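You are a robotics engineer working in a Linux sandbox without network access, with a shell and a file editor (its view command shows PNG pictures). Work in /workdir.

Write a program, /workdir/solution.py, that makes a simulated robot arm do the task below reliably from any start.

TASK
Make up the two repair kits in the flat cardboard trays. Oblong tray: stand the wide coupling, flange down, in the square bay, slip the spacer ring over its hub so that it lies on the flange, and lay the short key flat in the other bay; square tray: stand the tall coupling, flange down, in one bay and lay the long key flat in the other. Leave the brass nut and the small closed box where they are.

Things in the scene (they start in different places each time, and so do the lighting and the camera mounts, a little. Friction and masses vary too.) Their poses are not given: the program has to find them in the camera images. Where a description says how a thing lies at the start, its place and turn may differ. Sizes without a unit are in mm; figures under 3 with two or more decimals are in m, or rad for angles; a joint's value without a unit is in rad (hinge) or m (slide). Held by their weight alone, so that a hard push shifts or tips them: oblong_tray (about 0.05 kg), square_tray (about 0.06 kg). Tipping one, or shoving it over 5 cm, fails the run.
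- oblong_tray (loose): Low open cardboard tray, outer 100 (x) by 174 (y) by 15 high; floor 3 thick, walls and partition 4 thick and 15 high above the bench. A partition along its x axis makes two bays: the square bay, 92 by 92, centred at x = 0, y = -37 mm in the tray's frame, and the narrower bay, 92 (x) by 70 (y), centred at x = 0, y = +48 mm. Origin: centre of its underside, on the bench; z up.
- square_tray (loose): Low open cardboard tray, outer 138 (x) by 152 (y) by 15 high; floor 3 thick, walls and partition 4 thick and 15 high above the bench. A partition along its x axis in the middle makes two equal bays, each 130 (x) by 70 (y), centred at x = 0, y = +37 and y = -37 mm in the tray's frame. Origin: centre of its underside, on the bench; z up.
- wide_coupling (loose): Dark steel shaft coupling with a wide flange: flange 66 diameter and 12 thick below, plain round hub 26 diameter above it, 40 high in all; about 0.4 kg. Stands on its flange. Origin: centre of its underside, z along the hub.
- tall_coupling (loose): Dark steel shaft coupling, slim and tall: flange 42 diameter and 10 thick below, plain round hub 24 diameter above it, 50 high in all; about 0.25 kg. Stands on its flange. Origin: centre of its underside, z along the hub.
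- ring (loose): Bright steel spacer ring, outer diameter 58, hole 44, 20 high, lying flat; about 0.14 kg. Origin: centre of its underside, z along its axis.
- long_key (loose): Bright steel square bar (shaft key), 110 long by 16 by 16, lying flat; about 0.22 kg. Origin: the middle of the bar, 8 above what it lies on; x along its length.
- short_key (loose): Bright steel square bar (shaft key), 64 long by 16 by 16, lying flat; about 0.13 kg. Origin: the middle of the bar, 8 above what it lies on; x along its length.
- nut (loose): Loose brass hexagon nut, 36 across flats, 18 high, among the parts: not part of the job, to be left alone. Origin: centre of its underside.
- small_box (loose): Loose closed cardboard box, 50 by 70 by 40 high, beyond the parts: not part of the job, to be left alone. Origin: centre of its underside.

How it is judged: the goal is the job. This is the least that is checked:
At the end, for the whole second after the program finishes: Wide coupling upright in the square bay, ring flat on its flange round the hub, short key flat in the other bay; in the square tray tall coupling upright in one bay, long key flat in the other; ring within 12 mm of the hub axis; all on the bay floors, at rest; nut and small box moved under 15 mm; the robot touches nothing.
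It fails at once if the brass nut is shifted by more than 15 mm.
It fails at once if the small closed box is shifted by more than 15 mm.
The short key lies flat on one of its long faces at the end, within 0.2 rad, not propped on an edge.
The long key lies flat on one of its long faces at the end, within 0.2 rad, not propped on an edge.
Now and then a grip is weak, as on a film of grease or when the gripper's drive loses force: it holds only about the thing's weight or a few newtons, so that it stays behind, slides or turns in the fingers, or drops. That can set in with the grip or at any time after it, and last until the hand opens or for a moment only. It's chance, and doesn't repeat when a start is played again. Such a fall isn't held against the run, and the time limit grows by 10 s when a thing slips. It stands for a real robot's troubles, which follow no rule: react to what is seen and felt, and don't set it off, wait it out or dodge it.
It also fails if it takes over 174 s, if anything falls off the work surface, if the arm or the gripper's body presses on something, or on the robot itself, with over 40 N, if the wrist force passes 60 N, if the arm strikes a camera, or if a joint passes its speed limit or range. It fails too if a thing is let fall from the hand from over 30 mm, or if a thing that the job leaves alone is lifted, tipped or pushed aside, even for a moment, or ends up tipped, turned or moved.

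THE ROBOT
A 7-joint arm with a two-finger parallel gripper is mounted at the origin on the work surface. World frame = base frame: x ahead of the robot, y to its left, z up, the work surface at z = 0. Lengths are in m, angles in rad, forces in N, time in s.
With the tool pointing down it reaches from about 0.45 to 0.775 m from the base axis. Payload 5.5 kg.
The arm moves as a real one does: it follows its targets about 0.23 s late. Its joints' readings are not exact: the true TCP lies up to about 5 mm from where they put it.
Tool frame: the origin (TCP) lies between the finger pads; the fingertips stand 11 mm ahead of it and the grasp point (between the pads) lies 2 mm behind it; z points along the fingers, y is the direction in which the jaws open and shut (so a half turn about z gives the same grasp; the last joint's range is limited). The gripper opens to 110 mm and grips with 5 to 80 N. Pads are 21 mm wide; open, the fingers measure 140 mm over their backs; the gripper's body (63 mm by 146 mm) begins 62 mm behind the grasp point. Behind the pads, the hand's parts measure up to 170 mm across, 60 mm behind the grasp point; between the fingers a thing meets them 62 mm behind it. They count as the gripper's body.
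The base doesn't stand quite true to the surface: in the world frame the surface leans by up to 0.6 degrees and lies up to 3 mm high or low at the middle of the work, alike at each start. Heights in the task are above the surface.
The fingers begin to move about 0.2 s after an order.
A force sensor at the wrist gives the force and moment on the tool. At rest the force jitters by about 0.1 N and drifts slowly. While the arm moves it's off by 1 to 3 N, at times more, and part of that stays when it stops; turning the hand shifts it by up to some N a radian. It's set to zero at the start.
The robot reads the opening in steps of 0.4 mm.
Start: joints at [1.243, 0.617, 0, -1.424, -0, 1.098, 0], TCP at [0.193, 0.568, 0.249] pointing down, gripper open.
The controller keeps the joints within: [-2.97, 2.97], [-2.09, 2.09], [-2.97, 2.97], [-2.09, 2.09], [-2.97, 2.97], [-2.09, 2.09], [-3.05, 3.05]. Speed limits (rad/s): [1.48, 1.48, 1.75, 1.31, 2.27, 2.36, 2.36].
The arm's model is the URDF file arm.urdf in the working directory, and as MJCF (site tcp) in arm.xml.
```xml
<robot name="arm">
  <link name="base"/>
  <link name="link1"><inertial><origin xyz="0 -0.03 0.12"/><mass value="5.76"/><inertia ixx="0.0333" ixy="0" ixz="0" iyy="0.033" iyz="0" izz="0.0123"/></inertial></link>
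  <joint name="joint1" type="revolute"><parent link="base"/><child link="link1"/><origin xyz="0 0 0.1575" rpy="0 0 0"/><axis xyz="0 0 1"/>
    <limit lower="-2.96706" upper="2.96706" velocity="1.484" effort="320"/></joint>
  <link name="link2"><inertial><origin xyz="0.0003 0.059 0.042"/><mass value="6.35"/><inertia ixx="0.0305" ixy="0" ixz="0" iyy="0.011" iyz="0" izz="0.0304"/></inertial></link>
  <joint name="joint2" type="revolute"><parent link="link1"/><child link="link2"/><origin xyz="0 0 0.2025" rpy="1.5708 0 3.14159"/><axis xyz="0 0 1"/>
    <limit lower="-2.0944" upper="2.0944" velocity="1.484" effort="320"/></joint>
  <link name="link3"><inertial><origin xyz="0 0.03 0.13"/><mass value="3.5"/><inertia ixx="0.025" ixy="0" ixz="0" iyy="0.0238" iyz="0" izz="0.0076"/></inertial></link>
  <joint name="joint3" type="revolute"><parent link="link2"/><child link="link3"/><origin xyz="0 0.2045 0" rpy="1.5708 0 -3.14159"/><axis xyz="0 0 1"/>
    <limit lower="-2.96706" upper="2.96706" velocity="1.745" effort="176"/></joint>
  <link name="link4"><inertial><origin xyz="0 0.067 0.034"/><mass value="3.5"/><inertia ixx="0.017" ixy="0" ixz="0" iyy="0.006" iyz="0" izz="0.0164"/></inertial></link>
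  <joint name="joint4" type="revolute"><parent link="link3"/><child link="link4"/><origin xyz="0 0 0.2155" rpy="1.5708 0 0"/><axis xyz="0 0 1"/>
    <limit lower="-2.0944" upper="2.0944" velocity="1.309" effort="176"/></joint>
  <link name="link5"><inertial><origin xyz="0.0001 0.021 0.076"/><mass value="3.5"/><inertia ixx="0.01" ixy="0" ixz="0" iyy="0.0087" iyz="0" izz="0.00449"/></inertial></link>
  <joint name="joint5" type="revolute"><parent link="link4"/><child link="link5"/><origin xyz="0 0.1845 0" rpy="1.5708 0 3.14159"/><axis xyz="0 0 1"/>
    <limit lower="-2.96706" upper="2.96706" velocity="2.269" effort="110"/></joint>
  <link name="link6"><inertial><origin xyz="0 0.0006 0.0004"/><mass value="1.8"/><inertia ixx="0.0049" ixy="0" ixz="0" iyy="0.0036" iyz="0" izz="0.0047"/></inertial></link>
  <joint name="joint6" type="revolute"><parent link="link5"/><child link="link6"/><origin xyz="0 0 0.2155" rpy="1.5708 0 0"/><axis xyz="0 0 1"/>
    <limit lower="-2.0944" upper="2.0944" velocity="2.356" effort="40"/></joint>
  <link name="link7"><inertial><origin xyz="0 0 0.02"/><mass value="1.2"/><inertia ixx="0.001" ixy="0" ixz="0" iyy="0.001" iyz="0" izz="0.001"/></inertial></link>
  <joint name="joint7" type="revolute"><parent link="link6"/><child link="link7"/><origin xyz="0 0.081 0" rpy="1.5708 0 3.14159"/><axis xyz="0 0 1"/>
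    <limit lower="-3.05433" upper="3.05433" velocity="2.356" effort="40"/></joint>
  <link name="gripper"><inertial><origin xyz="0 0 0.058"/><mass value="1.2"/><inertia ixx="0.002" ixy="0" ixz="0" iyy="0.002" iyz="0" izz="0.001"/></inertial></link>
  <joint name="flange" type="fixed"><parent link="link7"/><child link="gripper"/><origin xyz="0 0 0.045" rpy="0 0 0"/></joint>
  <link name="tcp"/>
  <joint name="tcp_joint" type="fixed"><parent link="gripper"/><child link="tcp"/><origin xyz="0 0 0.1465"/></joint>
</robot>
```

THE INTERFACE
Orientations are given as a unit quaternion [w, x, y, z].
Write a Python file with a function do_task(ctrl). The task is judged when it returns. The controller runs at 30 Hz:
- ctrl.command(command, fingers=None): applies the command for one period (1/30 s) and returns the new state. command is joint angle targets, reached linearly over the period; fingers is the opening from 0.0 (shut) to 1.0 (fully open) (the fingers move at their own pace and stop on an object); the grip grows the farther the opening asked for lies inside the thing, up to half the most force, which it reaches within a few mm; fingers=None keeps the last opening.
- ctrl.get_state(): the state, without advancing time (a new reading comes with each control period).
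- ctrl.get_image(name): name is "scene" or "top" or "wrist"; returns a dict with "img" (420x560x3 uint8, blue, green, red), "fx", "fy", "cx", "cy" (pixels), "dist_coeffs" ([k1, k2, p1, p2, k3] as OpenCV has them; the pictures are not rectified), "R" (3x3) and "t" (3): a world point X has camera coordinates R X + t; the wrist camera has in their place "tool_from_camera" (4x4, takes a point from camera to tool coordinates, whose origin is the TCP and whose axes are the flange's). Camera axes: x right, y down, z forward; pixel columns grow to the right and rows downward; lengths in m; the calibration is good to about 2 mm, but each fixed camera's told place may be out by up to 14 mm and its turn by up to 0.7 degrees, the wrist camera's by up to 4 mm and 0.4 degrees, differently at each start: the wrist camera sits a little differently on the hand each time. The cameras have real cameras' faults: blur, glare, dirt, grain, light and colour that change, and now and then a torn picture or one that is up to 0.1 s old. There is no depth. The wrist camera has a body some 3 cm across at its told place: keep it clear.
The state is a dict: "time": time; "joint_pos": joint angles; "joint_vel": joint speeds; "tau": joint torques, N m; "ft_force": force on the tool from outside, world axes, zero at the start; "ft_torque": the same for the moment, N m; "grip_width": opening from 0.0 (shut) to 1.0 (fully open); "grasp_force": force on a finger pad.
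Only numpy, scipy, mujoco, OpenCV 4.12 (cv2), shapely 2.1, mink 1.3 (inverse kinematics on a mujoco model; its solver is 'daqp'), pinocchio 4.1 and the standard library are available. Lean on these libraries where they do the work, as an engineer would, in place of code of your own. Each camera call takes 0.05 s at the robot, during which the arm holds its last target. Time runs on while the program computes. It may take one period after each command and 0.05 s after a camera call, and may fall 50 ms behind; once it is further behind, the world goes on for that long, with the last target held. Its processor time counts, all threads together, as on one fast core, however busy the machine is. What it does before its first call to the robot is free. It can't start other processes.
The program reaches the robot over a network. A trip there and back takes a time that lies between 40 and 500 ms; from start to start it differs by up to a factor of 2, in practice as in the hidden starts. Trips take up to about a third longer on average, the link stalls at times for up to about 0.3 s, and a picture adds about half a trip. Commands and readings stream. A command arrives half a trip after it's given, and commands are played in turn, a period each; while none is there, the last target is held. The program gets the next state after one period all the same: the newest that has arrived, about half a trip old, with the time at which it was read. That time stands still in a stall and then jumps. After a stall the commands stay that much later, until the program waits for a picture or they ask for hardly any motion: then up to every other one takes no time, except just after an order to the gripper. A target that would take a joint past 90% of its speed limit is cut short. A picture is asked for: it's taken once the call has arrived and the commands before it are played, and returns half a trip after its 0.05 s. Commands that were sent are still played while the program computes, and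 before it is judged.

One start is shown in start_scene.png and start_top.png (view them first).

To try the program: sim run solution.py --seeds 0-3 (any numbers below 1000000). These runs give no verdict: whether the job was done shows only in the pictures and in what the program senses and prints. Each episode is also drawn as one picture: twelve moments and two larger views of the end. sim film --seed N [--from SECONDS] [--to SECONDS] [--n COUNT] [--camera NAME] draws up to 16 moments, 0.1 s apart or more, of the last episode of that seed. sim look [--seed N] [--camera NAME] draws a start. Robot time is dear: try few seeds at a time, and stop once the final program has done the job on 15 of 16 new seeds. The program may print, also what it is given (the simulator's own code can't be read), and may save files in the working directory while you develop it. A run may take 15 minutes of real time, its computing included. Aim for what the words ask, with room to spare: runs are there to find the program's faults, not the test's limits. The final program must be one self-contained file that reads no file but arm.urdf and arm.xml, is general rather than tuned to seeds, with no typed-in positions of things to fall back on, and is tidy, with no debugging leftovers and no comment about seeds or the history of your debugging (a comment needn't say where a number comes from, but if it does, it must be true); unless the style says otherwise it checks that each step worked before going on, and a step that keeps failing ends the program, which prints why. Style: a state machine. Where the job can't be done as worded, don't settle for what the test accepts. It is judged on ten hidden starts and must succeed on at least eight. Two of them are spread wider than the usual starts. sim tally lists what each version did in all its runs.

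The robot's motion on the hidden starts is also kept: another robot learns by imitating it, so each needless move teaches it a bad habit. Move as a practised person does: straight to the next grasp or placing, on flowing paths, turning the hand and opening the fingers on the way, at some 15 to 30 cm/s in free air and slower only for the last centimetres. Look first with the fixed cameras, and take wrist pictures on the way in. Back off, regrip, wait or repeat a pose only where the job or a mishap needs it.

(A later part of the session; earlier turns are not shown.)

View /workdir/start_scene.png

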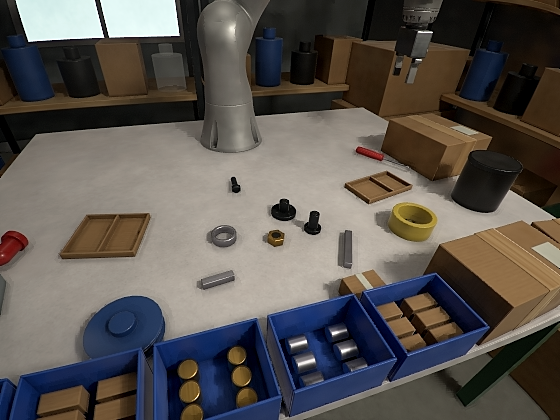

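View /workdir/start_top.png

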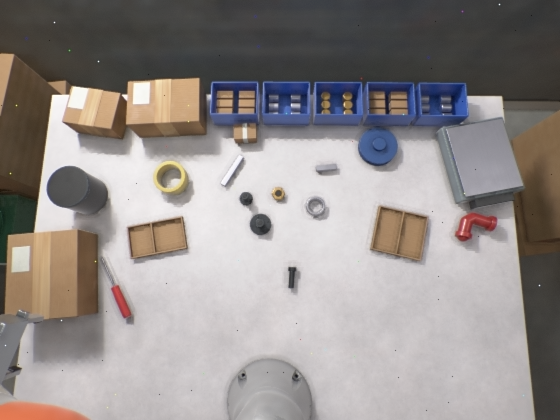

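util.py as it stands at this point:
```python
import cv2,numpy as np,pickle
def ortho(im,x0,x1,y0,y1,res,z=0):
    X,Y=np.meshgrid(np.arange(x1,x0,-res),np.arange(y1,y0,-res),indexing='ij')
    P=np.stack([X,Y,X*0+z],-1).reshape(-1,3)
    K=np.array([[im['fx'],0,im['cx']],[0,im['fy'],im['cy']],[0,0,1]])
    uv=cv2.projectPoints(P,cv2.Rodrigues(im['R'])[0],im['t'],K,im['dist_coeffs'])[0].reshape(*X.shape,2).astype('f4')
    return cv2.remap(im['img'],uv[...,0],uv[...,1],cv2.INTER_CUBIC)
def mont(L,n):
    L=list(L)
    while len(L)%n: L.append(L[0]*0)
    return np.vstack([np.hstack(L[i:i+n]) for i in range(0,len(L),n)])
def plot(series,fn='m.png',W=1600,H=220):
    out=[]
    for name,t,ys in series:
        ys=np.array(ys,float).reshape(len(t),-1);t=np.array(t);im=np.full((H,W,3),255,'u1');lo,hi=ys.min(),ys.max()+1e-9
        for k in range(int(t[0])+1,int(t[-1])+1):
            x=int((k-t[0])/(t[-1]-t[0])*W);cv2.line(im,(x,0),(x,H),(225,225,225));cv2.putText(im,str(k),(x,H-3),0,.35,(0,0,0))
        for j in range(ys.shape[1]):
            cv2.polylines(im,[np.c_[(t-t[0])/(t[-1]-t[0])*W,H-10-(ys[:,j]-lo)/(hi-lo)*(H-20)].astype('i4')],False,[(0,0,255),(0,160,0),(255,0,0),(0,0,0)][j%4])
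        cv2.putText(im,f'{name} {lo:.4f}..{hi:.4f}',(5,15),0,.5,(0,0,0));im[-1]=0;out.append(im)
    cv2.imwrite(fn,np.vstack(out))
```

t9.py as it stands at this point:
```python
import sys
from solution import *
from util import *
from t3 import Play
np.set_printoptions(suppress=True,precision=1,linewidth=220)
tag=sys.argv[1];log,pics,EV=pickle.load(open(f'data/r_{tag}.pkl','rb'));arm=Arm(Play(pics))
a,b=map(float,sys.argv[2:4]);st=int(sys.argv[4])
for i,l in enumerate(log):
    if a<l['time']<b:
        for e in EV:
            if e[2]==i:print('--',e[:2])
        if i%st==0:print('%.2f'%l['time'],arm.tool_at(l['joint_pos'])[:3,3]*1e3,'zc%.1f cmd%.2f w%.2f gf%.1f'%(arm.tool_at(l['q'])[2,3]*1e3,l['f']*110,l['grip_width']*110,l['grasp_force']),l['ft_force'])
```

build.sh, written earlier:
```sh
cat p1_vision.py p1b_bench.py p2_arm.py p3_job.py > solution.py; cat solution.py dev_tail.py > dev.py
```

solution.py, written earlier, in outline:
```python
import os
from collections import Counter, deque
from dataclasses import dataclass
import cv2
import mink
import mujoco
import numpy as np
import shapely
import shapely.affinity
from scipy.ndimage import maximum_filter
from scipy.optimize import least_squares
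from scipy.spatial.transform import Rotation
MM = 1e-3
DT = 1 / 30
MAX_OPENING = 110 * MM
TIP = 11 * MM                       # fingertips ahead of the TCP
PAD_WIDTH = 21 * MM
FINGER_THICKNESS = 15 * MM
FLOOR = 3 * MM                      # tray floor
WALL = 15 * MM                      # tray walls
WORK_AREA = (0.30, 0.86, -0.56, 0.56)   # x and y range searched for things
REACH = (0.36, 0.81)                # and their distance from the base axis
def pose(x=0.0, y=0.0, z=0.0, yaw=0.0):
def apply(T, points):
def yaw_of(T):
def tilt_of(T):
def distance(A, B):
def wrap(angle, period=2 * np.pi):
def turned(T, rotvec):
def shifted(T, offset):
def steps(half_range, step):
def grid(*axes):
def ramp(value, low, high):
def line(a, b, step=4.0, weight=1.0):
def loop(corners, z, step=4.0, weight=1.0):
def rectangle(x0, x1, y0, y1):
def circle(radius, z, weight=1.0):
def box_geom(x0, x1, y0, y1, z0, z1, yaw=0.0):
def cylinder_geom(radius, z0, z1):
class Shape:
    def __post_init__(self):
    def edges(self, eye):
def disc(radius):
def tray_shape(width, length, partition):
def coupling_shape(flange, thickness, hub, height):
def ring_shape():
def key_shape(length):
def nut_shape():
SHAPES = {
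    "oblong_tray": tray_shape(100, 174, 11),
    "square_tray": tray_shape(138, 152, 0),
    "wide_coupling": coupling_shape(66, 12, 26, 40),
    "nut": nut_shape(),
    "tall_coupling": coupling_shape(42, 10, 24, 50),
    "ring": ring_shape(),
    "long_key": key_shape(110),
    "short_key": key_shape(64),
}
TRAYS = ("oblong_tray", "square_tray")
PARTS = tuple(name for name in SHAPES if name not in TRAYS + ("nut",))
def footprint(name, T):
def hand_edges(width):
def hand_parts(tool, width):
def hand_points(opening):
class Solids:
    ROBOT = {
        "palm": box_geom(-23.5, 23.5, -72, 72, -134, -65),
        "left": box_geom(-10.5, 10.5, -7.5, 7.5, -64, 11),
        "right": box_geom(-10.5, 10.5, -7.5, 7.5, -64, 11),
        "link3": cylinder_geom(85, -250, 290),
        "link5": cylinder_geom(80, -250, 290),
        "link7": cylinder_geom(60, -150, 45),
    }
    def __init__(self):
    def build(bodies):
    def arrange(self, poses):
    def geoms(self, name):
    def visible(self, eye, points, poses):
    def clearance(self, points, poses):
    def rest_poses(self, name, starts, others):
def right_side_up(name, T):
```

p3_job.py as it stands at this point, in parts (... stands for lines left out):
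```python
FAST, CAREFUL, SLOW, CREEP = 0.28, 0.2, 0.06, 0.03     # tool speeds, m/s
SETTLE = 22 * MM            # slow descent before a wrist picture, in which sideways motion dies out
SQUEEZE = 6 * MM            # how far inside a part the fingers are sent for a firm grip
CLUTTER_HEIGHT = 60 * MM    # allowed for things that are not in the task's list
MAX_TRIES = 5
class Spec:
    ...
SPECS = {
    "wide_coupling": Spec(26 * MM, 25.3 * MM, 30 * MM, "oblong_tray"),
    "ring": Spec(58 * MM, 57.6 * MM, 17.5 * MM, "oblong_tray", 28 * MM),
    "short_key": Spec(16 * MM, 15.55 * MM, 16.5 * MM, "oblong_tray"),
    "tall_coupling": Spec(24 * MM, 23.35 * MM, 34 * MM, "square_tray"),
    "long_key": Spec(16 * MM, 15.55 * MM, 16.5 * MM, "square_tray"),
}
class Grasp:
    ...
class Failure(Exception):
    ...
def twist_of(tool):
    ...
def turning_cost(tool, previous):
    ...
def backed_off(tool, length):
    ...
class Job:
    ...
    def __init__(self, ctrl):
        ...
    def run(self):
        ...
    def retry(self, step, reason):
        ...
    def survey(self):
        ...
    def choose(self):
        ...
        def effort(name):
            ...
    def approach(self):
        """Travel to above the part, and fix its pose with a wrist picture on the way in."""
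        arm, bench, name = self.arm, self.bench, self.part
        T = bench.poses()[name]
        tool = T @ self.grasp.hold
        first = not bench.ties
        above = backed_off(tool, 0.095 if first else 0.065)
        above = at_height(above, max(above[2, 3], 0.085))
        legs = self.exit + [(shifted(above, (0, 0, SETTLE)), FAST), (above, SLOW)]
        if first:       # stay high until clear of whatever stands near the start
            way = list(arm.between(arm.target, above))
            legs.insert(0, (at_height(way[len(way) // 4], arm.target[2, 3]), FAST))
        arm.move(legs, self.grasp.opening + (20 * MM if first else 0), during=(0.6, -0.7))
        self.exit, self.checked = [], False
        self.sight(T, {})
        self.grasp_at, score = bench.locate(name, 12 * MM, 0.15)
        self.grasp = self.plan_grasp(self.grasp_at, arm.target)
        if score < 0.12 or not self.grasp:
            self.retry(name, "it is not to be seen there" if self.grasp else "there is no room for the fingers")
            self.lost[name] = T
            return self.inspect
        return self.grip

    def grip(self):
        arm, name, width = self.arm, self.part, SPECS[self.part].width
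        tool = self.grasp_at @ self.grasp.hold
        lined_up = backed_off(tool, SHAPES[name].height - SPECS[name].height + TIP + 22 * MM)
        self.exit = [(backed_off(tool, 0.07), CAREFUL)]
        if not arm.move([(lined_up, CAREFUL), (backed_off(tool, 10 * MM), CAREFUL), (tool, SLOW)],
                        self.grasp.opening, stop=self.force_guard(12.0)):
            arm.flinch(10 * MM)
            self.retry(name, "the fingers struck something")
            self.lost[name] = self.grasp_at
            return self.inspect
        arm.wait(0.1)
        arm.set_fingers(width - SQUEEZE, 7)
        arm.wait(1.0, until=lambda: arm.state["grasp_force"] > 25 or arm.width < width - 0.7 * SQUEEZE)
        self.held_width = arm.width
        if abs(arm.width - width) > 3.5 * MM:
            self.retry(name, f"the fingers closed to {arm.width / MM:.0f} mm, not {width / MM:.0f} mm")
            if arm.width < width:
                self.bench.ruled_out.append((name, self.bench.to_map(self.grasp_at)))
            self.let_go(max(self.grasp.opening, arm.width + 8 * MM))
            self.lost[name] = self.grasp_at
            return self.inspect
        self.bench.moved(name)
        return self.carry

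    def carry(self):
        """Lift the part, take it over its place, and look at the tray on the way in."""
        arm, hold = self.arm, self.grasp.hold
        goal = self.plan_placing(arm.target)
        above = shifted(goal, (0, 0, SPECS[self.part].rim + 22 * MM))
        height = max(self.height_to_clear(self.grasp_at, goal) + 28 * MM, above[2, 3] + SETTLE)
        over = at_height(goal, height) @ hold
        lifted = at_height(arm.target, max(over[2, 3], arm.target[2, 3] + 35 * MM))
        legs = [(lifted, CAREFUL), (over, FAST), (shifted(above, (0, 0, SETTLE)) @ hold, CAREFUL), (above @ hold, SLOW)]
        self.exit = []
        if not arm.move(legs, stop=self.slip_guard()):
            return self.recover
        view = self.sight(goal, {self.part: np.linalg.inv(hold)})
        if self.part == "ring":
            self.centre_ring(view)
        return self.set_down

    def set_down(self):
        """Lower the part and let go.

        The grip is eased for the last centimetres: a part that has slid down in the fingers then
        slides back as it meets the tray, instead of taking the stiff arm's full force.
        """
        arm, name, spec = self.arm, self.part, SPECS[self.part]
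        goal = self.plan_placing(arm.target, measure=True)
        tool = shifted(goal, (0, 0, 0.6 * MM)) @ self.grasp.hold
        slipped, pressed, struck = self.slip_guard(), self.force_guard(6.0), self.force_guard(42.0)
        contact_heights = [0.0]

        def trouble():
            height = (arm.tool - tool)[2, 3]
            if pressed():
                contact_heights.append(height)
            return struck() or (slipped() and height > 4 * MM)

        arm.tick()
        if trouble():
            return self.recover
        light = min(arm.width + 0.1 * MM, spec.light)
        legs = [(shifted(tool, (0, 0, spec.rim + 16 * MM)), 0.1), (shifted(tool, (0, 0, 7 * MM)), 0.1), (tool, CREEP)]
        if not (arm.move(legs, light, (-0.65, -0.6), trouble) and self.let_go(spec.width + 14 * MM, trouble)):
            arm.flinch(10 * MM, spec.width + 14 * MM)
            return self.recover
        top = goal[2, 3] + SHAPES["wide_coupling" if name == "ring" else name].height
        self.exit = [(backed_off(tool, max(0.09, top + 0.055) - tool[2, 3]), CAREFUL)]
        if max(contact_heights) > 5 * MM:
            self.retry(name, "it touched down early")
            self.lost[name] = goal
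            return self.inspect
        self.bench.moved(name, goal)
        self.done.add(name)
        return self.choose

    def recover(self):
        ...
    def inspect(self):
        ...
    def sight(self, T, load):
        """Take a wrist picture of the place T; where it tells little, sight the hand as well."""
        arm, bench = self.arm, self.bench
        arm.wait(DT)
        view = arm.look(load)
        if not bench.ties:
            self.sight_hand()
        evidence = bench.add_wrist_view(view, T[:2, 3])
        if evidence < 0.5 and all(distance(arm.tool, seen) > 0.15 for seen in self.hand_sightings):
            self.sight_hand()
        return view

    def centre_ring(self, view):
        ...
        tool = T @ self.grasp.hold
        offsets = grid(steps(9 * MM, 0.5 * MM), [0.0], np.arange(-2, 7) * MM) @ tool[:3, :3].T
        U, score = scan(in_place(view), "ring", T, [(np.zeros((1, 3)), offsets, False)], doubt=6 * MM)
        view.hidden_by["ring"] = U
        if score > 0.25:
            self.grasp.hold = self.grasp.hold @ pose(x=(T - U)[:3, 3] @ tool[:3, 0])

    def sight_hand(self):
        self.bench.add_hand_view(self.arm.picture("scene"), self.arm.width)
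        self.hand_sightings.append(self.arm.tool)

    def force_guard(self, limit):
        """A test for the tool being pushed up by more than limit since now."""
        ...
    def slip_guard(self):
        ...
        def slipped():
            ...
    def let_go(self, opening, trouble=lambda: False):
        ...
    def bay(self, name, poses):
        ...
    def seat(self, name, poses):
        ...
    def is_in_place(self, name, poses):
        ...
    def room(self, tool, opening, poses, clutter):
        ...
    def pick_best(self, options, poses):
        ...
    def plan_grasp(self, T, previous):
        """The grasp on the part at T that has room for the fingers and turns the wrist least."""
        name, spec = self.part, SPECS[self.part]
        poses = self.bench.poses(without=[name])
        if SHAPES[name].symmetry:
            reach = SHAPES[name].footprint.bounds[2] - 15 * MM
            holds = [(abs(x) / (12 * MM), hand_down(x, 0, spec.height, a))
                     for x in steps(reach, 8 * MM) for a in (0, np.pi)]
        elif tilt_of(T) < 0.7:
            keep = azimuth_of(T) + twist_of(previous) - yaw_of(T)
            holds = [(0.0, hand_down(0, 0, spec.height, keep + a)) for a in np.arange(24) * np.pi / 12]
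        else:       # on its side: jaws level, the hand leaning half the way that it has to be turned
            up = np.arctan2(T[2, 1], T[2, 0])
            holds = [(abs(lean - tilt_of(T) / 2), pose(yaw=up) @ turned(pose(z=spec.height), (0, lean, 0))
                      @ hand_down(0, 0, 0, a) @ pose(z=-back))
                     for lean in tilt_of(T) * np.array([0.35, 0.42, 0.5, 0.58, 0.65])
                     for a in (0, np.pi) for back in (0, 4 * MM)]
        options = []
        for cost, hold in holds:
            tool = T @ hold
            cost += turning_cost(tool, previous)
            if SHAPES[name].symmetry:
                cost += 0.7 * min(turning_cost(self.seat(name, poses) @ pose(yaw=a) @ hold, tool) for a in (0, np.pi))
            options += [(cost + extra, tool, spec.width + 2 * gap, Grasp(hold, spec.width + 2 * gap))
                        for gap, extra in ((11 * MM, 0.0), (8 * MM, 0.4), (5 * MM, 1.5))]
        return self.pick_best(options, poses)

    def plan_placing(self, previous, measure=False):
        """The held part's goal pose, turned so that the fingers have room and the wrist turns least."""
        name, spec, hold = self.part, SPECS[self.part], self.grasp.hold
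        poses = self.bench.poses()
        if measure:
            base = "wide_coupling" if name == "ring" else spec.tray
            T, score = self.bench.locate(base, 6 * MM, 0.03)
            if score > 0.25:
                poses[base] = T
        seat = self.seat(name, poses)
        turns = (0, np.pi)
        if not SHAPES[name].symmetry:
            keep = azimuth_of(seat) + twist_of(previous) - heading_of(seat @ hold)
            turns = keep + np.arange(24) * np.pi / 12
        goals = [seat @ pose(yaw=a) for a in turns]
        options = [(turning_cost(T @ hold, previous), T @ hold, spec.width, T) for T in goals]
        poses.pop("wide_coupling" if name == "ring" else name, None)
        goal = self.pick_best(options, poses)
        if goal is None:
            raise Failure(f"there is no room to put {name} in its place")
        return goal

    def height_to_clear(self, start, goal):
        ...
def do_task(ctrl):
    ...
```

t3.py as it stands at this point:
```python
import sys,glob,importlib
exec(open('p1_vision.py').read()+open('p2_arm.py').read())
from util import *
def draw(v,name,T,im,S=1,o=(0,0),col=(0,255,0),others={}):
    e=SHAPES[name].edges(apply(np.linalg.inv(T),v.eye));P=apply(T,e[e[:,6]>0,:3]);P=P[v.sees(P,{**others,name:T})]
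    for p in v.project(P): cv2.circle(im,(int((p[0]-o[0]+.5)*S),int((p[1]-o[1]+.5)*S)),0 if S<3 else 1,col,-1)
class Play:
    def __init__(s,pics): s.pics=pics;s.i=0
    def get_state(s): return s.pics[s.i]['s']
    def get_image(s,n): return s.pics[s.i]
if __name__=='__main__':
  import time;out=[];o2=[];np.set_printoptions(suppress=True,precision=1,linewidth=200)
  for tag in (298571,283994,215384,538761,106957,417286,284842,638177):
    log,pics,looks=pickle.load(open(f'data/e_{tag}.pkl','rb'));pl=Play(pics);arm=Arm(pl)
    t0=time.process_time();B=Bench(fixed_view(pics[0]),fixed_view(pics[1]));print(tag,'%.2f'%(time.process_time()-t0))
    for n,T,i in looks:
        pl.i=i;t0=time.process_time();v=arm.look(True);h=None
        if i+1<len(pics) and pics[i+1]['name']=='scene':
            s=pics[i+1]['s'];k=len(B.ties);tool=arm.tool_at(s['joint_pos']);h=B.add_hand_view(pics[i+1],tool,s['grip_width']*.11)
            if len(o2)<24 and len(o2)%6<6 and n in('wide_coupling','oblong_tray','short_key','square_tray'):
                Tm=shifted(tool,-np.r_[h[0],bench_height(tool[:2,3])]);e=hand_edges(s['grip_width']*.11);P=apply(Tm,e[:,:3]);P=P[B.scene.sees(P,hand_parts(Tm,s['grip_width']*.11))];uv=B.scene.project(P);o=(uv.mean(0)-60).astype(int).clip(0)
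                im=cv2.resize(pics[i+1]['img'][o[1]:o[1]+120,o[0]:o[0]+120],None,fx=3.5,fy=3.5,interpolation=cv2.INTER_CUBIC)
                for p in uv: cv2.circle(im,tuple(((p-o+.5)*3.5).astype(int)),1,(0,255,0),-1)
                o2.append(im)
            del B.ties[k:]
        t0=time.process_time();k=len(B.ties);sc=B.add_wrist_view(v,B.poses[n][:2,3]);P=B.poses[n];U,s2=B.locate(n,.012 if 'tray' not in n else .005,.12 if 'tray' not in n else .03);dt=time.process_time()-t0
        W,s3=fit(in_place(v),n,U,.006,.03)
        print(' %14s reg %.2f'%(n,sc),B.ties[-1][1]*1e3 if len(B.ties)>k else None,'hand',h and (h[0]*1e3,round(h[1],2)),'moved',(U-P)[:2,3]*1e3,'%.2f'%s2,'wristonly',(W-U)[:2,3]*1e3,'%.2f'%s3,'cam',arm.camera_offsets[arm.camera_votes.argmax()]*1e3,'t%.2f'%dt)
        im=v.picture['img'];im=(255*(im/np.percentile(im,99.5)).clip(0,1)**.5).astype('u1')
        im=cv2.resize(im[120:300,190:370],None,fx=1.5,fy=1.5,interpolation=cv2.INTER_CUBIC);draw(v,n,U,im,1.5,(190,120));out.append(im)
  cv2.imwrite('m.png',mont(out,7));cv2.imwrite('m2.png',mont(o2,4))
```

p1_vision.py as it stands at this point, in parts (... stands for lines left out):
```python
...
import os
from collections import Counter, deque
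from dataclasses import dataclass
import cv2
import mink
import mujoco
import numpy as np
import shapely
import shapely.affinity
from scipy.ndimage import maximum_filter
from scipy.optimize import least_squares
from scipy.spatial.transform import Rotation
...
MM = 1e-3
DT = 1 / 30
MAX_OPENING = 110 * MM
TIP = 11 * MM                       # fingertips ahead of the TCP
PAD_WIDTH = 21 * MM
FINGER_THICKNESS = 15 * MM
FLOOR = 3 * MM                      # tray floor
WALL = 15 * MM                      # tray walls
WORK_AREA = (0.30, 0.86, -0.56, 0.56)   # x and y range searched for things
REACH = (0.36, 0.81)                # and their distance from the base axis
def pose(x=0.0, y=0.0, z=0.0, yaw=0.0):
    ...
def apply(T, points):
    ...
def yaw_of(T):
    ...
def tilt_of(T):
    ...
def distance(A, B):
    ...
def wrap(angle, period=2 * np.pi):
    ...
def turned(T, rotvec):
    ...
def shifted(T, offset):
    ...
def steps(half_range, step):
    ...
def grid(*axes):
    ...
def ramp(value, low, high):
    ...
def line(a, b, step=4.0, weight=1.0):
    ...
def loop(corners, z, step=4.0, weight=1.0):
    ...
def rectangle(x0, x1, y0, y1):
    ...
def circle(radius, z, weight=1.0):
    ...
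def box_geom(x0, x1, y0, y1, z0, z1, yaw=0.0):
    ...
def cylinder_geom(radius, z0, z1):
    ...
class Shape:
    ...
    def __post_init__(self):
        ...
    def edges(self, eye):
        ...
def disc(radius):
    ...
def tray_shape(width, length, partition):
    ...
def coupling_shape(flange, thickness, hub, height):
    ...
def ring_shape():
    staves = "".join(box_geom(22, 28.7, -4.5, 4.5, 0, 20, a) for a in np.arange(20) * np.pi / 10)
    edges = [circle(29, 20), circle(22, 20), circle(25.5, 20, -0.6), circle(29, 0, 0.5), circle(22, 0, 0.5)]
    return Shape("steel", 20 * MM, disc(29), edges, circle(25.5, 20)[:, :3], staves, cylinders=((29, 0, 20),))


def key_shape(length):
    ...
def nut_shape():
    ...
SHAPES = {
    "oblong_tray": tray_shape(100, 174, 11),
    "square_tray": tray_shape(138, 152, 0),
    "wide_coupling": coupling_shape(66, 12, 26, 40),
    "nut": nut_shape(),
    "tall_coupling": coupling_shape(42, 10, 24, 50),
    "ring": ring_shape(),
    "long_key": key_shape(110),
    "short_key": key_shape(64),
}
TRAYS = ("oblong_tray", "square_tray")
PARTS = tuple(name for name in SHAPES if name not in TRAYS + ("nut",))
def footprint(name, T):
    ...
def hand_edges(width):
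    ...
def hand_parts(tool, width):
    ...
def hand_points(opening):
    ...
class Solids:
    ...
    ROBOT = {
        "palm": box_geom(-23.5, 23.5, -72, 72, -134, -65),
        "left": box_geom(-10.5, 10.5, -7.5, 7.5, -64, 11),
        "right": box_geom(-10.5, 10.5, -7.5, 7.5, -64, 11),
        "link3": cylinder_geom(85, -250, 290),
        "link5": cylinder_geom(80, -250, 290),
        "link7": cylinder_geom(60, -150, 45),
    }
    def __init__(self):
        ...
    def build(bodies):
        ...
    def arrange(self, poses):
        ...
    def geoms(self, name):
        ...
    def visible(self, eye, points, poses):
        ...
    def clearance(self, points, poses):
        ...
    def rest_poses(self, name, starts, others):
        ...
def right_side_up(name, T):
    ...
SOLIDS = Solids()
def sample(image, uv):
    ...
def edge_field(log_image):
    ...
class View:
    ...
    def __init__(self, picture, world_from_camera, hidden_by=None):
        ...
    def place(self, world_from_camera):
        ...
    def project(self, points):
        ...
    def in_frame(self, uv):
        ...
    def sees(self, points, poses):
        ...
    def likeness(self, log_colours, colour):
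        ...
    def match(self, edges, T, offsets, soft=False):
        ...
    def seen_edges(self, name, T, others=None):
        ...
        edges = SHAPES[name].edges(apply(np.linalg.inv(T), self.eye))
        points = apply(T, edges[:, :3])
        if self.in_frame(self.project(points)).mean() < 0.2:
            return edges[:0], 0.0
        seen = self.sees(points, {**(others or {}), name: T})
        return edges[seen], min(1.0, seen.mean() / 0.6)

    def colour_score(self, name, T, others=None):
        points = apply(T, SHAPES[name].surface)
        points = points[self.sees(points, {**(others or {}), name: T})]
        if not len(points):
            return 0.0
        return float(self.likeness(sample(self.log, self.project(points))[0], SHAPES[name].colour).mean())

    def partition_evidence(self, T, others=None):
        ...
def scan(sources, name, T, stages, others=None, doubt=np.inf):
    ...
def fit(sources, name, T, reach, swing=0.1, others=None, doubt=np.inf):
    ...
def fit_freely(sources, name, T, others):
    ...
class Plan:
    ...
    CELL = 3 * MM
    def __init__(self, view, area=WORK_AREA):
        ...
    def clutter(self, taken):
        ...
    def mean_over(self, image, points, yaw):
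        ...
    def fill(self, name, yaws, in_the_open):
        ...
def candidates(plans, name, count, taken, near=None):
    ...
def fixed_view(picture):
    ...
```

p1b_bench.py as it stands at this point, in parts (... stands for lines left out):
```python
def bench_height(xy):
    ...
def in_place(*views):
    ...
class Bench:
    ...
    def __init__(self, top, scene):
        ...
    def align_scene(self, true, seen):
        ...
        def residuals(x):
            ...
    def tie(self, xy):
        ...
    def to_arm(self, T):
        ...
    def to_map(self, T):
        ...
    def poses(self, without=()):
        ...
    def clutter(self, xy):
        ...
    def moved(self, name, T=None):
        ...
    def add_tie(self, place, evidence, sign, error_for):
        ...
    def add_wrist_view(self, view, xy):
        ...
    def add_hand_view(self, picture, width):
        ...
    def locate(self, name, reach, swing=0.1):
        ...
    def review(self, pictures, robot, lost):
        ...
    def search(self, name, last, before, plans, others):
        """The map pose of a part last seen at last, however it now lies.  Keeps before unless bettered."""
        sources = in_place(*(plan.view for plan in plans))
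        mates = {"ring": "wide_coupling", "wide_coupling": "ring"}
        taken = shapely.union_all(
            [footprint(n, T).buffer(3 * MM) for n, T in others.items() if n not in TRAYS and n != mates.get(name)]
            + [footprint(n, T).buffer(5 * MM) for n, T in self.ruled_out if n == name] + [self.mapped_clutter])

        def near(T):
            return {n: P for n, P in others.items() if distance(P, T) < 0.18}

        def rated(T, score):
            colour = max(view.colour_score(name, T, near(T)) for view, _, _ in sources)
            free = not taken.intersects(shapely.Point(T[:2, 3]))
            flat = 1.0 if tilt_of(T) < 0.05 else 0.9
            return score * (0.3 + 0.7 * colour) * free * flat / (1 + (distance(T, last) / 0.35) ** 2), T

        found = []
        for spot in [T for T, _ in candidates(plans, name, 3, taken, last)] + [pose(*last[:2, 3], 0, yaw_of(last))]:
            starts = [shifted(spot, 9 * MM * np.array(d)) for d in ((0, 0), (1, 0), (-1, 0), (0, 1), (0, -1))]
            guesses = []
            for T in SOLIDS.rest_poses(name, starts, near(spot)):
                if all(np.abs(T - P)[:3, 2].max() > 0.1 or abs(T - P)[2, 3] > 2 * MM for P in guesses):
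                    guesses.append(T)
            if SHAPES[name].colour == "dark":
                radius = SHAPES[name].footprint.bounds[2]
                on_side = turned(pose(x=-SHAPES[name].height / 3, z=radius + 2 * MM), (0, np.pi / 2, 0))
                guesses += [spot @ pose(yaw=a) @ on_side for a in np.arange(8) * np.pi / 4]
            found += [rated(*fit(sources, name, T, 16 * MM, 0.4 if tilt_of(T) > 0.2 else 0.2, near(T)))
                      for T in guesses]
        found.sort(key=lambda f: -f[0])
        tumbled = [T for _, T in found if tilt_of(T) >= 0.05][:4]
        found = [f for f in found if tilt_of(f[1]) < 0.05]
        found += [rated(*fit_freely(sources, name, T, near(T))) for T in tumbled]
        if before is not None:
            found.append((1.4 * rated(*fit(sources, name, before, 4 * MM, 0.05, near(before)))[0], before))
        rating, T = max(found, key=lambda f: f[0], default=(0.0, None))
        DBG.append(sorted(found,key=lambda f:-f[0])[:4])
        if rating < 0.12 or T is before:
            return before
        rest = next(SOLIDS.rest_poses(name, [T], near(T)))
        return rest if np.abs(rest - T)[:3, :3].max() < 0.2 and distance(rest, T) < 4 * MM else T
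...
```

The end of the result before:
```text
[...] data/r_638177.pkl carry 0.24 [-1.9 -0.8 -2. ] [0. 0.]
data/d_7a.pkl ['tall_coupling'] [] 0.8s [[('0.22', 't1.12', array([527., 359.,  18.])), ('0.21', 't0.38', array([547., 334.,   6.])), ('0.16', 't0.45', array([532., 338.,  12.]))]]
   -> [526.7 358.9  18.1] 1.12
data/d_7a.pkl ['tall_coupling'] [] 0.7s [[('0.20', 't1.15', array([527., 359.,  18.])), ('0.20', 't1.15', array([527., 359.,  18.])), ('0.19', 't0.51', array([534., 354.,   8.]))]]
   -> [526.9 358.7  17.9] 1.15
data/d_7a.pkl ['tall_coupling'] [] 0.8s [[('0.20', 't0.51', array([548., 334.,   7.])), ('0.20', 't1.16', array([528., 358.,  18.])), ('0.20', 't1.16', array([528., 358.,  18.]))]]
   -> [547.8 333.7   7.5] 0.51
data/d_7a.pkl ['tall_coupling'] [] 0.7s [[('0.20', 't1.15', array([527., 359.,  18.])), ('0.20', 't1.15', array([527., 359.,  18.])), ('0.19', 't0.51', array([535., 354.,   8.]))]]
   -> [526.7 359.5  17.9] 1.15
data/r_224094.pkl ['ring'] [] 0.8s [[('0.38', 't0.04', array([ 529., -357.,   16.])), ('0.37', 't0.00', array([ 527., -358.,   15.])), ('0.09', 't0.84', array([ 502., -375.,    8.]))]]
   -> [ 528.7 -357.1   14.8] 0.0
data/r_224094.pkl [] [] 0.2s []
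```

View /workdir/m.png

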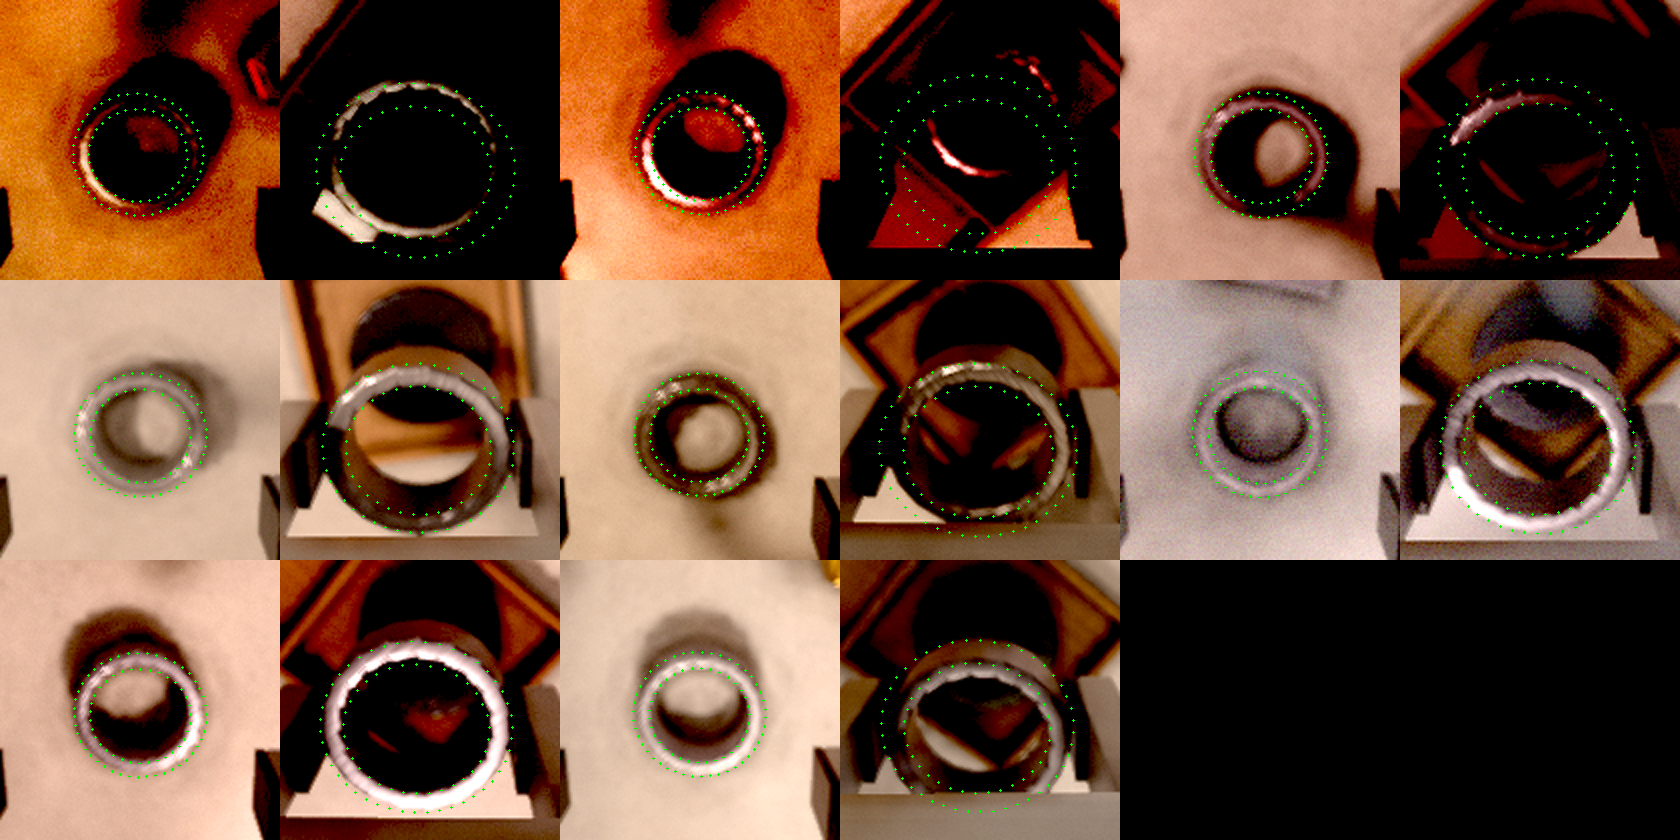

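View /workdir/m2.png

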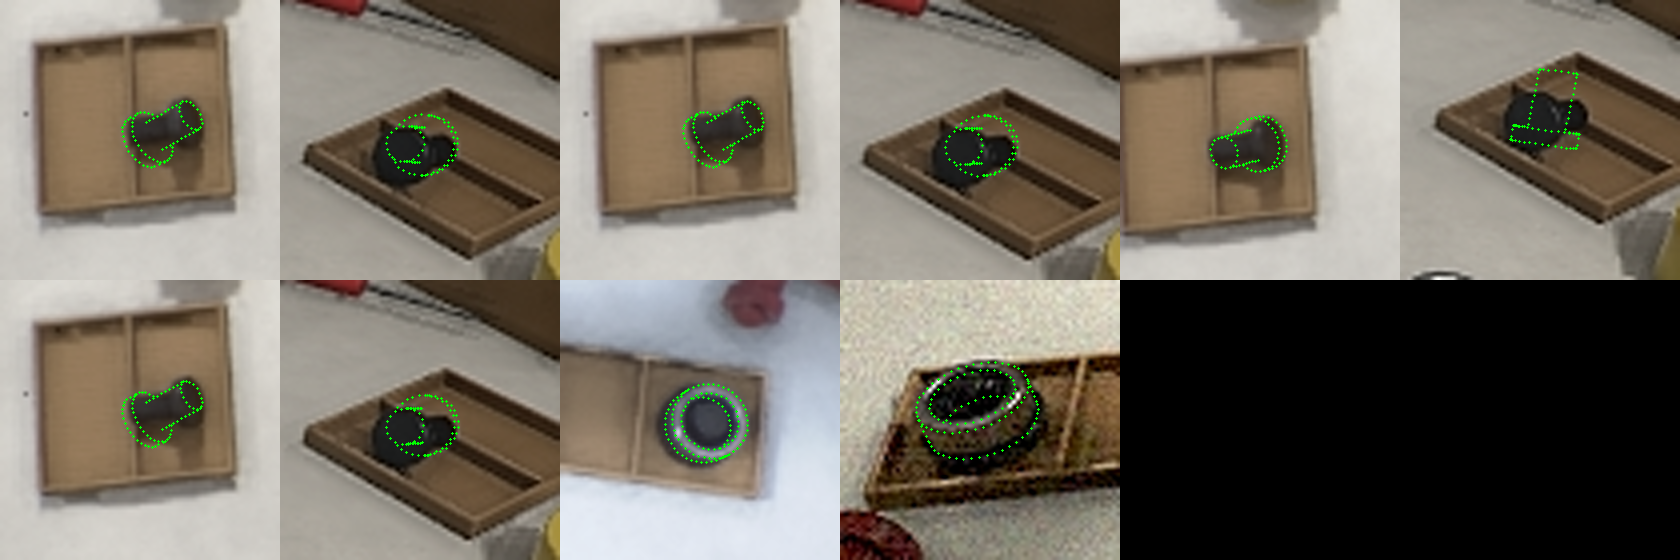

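```bash
cd /workdir; python - <<'E'
s=open('p3_job.py').read()
a=s.index('        return view\n\n    def centre_ring');b=s.index('    def sight_hand')
s=s[:a]+'\n'+s[b:]
s=s.replace('''        view = self.sight(goal, {self.part: np.linalg.inv(hold)})
        if self.part == "ring":
            self.centre_ring(view)
''','''        self.sight(goal, {self.part: np.linalg.inv(hold)})
''')
open('p3_job.py','w').write(s)
E
sh build.sh; cat > t14.py <<'E'
from t3 import draw,Play
from solution import *
from util import *
log,pics,EV=pickle.load(open('data/d_7a.pkl','rb'));pl=Play(pics);arm=Arm(pl);B=Bench(fixed_view(pics[0]),fixed_view(pics[1]))
e=[e for e in EV if e[0]=='inspect'][0];arm.state=pics[e[3]-1]['s'];rob=arm.solids()
V=[View(p,o.world_from_camera,rob) for p,o in zip(pics[e[3]-2:e[3]],(B.top,B.scene))];S=in_place(*V);n='tall_coupling';O={'square_tray':B.mapped['square_tray']}
print([(T[:2,3].round(3),f) for T,f in candidates([Plan(v) for v in V],n,3,shapely.Polygon(),pose(.53,.3))])
out=[]
for a in(1.3,1.57,1.9):
    T=pose(.535,.345,0,a)@turned(pose(x=-.017,z=.023),(0,np.pi/2,0));T,s=fit(S,n,T,.016,.4,O);U,s2=fit_freely(S,n,T,O)
    print(s,s2,tilt_of(U),U[:3,3],[(fit(in_place(v),n,U,0,0,O)[1],v.seen_edges(n,U,O)[1],v.colour_score(n,U,O)) for v in V])
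    for v in V:
        o=(v.project(T[:3,3])-25).astype(int);im=cv2.resize(v.picture['img'][o[1]:o[1]+50,o[0]:o[0]+50],(300,300),interpolation=cv2.INTER_CUBIC);draw(v,n,U,im,6,o);out.append(im)
cv2.imwrite('m2.png',mont(out,6))
E
python t14.py
```

View /workdir/m2.png

```text
[(array([0.537, 0.331]), np.float64(0.5470826069851815)), (array([0.528, 0.355]), np.float64(0.41518908689699074)), (array([0.48 , 0.424]), np.float64(0.3604789606457829))]
0.30257436633110046 0.4300919771194458 1.8112584093734003 [0.54509288 0.32062029 0.02695379] [(0.4053232967853546, 1.0, 0.0), (0.45839723944664, 1.0, 0.0)]
0.3037140667438507 0.43145522475242615 1.7743411427882234 [0.54491448 0.32049024 0.02605356] [(0.4178268611431122, 1.0, 0.0), (0.4539186954498291, 1.0, 0.0)]
0.30744117498397827 0.4288275696655021 1.8237095304826776 [0.54453435 0.32045145 0.02725564] [(0.40143024921417236, 1.0, 0.0), (0.4673214852809906, 1.0, 0.0)]
```

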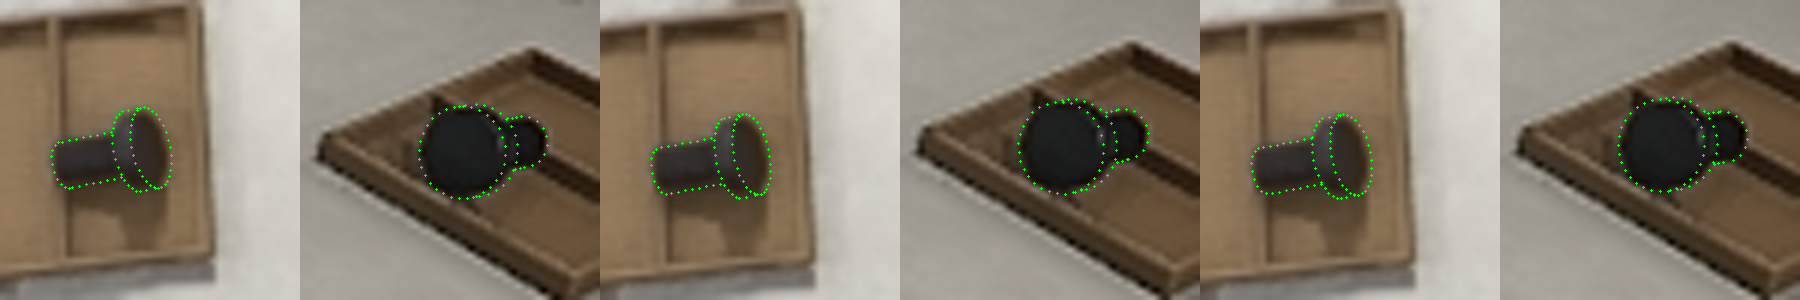

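```bash
cd /workdir; python - <<'E'
s=open('p1_vision.py').read()
s=s.replace("points = points[self.sees(points, {**(others or {}), name: T})]\n        if not len","points = points[self.sees(points, others)]\n        if not len").replace("def colour_score(self, name, T, others=None):\n",'def colour_score(self, name, T, others):\n        """How well the picture has a thing\'s colour where T puts it."""\n')
s=s.replace("circle(29, 20), circle(22, 20), circle(25.5, 20, -0.6), circle(29, 0, 0.5)","circle(28.5, 20), circle(22, 20), circle(25.2, 20, -0.6), circle(28.5, 0, 0.5)").replace("cylinders=((29, 0, 20),)","cylinders=((28.5, 0, 20),)")
open('p1_vision.py','w').write(s)
s=open('p1b_bench.py').read()
s=s.replace('''            if SHAPES[name].colour == "dark":
''','''            if not SHAPES[name].symmetry:
''').replace("(0, np.pi / 2, 0))","(0, 1.7, 0))").replace("rating < 0.12","rating < 0.15")
open('p1b_bench.py','w').write(s)
s=open('p3_job.py').read()
s=s.replace("[(backed_off(tool, max(0.09, top + 0.055) - tool[2, 3]), CAREFUL)]","[(at_height(tool, max(0.09, top + 0.055)), CAREFUL)]").replace("[(backed_off(tool, 0.07), CAREFUL)]","[(at_height(tool, 0.1), CAREFUL)]")
s=s.replace("score < 0.12 or","score < 0.08 or")
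s=s.replace('''            holds = [(abs(lean - tilt_of(T) / 2), pose(yaw=up) @ turned(pose(z=spec.height), (0, lean, 0))
                      @ hand_down(0, 0, 0, a) @ pose(z=-back))
                     for lean in tilt_of(T) * np.array([0.35, 0.42, 0.5, 0.58, 0.65])
                     for a in (0, np.pi) for back in (0, 4 * MM)]''','''            holds = [(2 * abs(lean - tilt_of(T) / 2) + 50 * (abs(along) + back),
                      pose(yaw=up) @ turned(pose(z=spec.height + along), (0, lean, 0)) @ hand_down(0, 0, back, a))
                     for lean in tilt_of(T) * np.array([0.35, 0.42, 0.5, 0.58, 0.65]) for a in (0, np.pi)
                     for along in steps(5 * MM, 5 * MM) for back in (0, 4 * MM, 8 * MM)]''')
open('p3_job.py','w').write(s)
E
cat >> build.sh <<'E'
cp dev.py drop.py; cat drops.txt >> drop.py
E
echo "DROPS.update(tall_coupling=('grip',lambda d,z,n:d<.25),ring=('carry',lambda d,z,n:n>6),short_key=('grip',lambda d,z,n:d<.15),long_key=('grip',lambda d,z,n:d<.13))" > drops.txt; sh build.sh; python t13.py data/d_7a.pkl; sim run drop.py --seeds 7
```

```text
data/d_7a.pkl ['tall_coupling'] [] 0.8s [[('0.39', 't1.80', array([545., 321.,  27.])), ('0.39', 't1.79', array([544., 321.,  26.])), ('0.39', 't1.82', array([545., 321.,  27.]))]]
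   -> [544.8 320.6  26.6] 1.8
data/d_7a.pkl ['tall_coupling'] [] 0.8s [[('0.37', 't1.79', array([546., 320.,  26.])), ('0.37', 't1.78', array([544., 320.,  25.])), ('0.37', 't1.78', array([545., 320.,  26.]))]]
   -> [545.9 319.7  26.2] 1.79
data/d_7a.pkl ['tall_coupling'] [] 0.8s [[('0.37', 't1.79', array([545., 319.,  26.])), ('0.37', 't1.78', array([544., 320.,  25.])), ('0.37', 't1.78', array([544., 320.,  25.]))]]
   -> [545.3 319.2  26.2] 1.79
data/d_7a.pkl ['tall_coupling'] [] 0.8s [[('0.37', 't1.78', array([544., 319.,  25.])), ('0.37', 't1.78', array([544., 320.,  25.])), ('0.37', 't1.78', array([545., 320.,  26.]))]]
   -> [544.2 319.5  25. ] 1.78
seed 7: ran (73.33 s, 4.6 s of it while the program computed)
  peaks (forces smoothed over 0.04 s; joint_speed as a share of its limit): {'wrist_N': 6.63, 'joint_speed': 0.7}
  printed:
      0.5 survey None 
     11.0 set_down wide_coupling reg1.11[4.6 0.1] loc0.48[ 0.  -0.6] w25.3 f40 o48 tw-0.0 reg0.95[ 2.  -0.5] loc0.52[0. 0.] grip16 Fz-0
    tall_coupling: it slipped from the fingers or was jammed
     15.4 recover tall_coupling reg0.73[ 2.2 -1.4] loc0.42[ 0.  -0.6] w23.1 f40 o46 tw-0.0
     17.5 inspect tall_coupling wide 0.47[ 1.8  0.2 -0.2] tall 0.45[ -51.7 -606.4   -3.2] ring 0.25[-171.8  497.7  -14.8] long 0.33[-146.8 -234.5   -3. ] shor 0.32[ 43.5 192.4  -3. ]
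    DROP ring
     25.4 set_down ring reg0.69[4.6 0.8] loc0.40[0. 0.] w57.5 f40 o80 tw0.0 reg1.03[ 1.5 -0.6] loc0.22[1.2 0. ] grip40 Fz1
    ring: it slipped from the fingers or was jammed
     25.5 recover ring 
     27.7 inspect ring wide 0.39[ 2.3  3.6 -0.2] tall 0.45[ -52.3 -606.3   -3.2] ring 0.45[-1.3  6.8 -0. ] long 0.42[-149.9 -231.1   -3. ] shor 0.46[ 41.4 192.6  -3. ]
    DROP short_key
    short_key: it slipped from the fingers or was jammed
     33.5 recover short_key reg0.79[ 3.  -0.1] loc0.38[-1.2 -0.4] w15.5 f40 o38 tw1.2
     35.9 inspect short_key wide 0.39[ 2.3  3.6 -0.2] tall 0.46[ -52.3 -606.3   -3.2] ring 0.46[-1.3  6.8 -0. ] long 0.43[-149.9 -231.1   -3. ] shor 0.50[ 3.8 24.4 -0.1]
    DROP tall_coupling
    tall_coupling: it slipped from the fingers or was jammed
     42.9 recover tall_coupling reg0.55[ 1.8 -1.3] loc0.42[-0.6 -0.6] w23.1 f40 o46 tw0.3
     45.7 inspect tall_coupling wide 0.39[ 2.3  3.6 -0.2] tall 0.41[-10.  -86.8  22.6] tilt1.79 ring 0.45[-1.3  6.8 -0. ] long 0.32[-148.9 -231.3   -3. ] shor 0.52[ 3.6 25.  -0.1]
    tall_coupling: it stayed behind
     51.3 recover tall_coupling reg0.79[8.6 2.2] loc0.28[-1.5  2.4] w23.1 f40 o46 tw1.2
     53.7 inspect tall_coupling wide 0.38[ 2.5  3.7 -0.2] tall 0.41[-10.5 -87.4  22.6] tilt1.79 ring 0.45[-1.4  6.6 -0. ] long 0.42[-149.9 -231.1   -3. ] shor 0.50[ 3.8 24.4 -0.1]
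     62.7 set_down tall_coupling reg0.81[9.2 2.4] loc0.26[0. 2.] w23.1 f40 o46 tw1.2 reg0.00[10.5  2.8] loc0.45[0.6 0.6] grip16 Fz0
    DROP long_key
    long_key: it slipped from the fingers or was jammed
     69.0 recover long_key reg0.54[4.2 1.5] loc0.40[-2.   1.2] w15.5 f40 o38 tw1.5
     71.5 inspect long_key wide 0.38[ 2.7  3.6 -0.2] tall 0.41[4.2 0.2 0.1] ring 0.46[-1.6  6.5 -0. ] long 0.53[-7.2 11.2 -0.1] shor 0.50[ 3.8 24.4 -0.1]
    Both kits are made up.
    tag 779783
seed 7 drawn, picture: /workdir/pics/film_49_7.png
1 run
```

```bash
cd /workdir; cp data/r_779783.pkl data/d_7b.pkl; python t9.py 779783 14.5 15.5 2; echo;  python t9.py 779783 50.2 51.4 2; sim film --seed 7 --from 54 --to 64 --n 12
```

```text
14.57 [ 627.8 -199.6   36.6] zc36.4 cmd18.00 w23.08 gf40.0 [-0.8 -0.8  2.2]
-- ('grip', 'tall_coupling')
14.63 [ 627.8 -199.6   36.6] zc36.9 cmd18.00 w23.08 gf40.0 [-1.  -0.7  2.7]
14.70 [ 627.8 -199.6   36.6] zc39.5 cmd18.00 w23.08 gf40.0 [-1.2 -0.6  3.1]
14.77 [ 627.8 -199.7   36.5] zc46.2 cmd18.00 w23.45 gf13.8 [-0.5 -1.1  1.2]
14.83 [ 627.8 -199.6   36.5] zc56.9 cmd18.00 w23.83 gf8.8 [-0.4 -1.3  0.3]
14.90 [ 627.8 -199.6   36.7] zc69.5 cmd18.00 w23.83 gf8.6 [-0.3 -1.3 -1.2]
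14.97 [ 627.7 -199.6   37.9] zc80.9 cmd18.00 w23.83 gf8.6 [-0.5 -1.6 -1.7]
15.03 [ 627.7 -199.6   41.1] zc88.6 cmd18.00 w23.83 gf8.6 [-0.6 -1.1 -2.2]
15.10 [ 627.8 -199.6   46.8] zc92.1 cmd18.00 w23.45 gf8.6 [-0.1 -0.6 -1.6]
15.17 [ 627.9 -199.3   54.8] zc93.0 cmd18.00 w23.45 gf8.6 [-0.2 -1.4 -2. ]
15.22 [ 627.8 -198.6   61.6] zc93.0 cmd18.00 w23.08 gf8.6 [ 0.2 -2.6 -0.8]
15.30 [ 627.5 -194.5   72.7] zc93.0 cmd18.00 w18.91 gf0.0 [ 0.6 -3.1  1.4]
-- ('carry', 'tall_coupling')
15.37 [ 626.7 -187.4   79.8] zc93.0 cmd46.00 w18.16 gf0.0 [ 0.4 -2.9  1.4]
-- ('recover', 'tall_coupling')
15.43 [ 625.6 -178.1   84.8] zc93.4 cmd46.00 w18.16 gf0.0 [-0.  -0.3  0.9]

50.22 [547.9 354.5  24.5] zc22.4 cmd22.00 w46.15 gf0.0 [-0.3  0.  -0.6]
50.28 [548.1 353.8  23.6] zc22.4 cmd18.00 w46.15 gf0.0 [-0.2  0.5 -0.4]
50.35 [548.2 353.4  23.1] zc22.4 cmd18.00 w46.15 gf0.0 [-0.2  0.4 -0.7]
50.41 [548.2 353.1  22.8] zc22.4 cmd18.00 w43.88 gf0.0 [-0.3  0.4 -0.4]
50.48 [548.2 353.   22.6] zc22.4 cmd18.00 w36.31 gf0.0 [-0.3  0.3 -0.4]
50.55 [548.3 352.8  22.5] zc22.4 cmd18.00 w28.75 gf0.0 [-0.2  0.5 -0.4]
50.62 [548.2 352.8  22.5] zc22.4 cmd18.00 w23.08 gf40.0 [-0.7  0.9 -0.2]
-- ('grip', 'tall_coupling')
50.68 [548.3 352.8  22.4] zc22.8 cmd18.00 w23.08 gf40.0 [-0.8  0.8  0.2]
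50.75 [548.3 352.8  22.4] zc25.5 cmd18.00 w23.08 gf40.0 [-1.   1.   0.4]
50.82 [548.3 352.7  22.4] zc32.1 cmd18.00 w23.83 gf8.5 [-0.5  0.4  0.2]
50.88 [548.3 352.7  22.4] zc42.8 cmd18.00 w23.83 gf7.0 [-0.5  0.4 -0.3]
50.95 [548.3 352.7  22.7] zc55.7 cmd18.00 w23.83 gf6.9 [-0.2  0.3 -1.7]
51.02 [548.2 352.7  23.9] zc68.7 cmd18.00 w23.83 gf6.9 [ 0.2  0.2 -2.4]
51.08 [548.2 352.7  27. ] zc79.4 cmd18.00 w23.45 gf6.9 [ 0.4  0.4 -3.1]
51.15 [548.3 352.7  32.7] zc86.0 cmd18.00 w22.70 gf6.8 [-0.6  0.2 -1.2]
51.22 [548.4 352.9  41. ] zc88.3 cmd18.00 w19.67 gf0.0 [-0.8  0.  -1.4]
-- ('carry', 'tall_coupling')
51.28 [548.5 353.   50.8] zc88.3 cmd46.00 w18.54 gf0.0 [ 0.3  0.8 -1.3]
-- ('recover', 'tall_coupling')
51.35 [548.6 353.4  60.8] zc88.7 cmd46.00 w18.16 gf0.0 [ 0.1  1.  -1.2]
picture: /workdir/pics/part_0_7.png
```

View /workdir/pics/part_0_7.png

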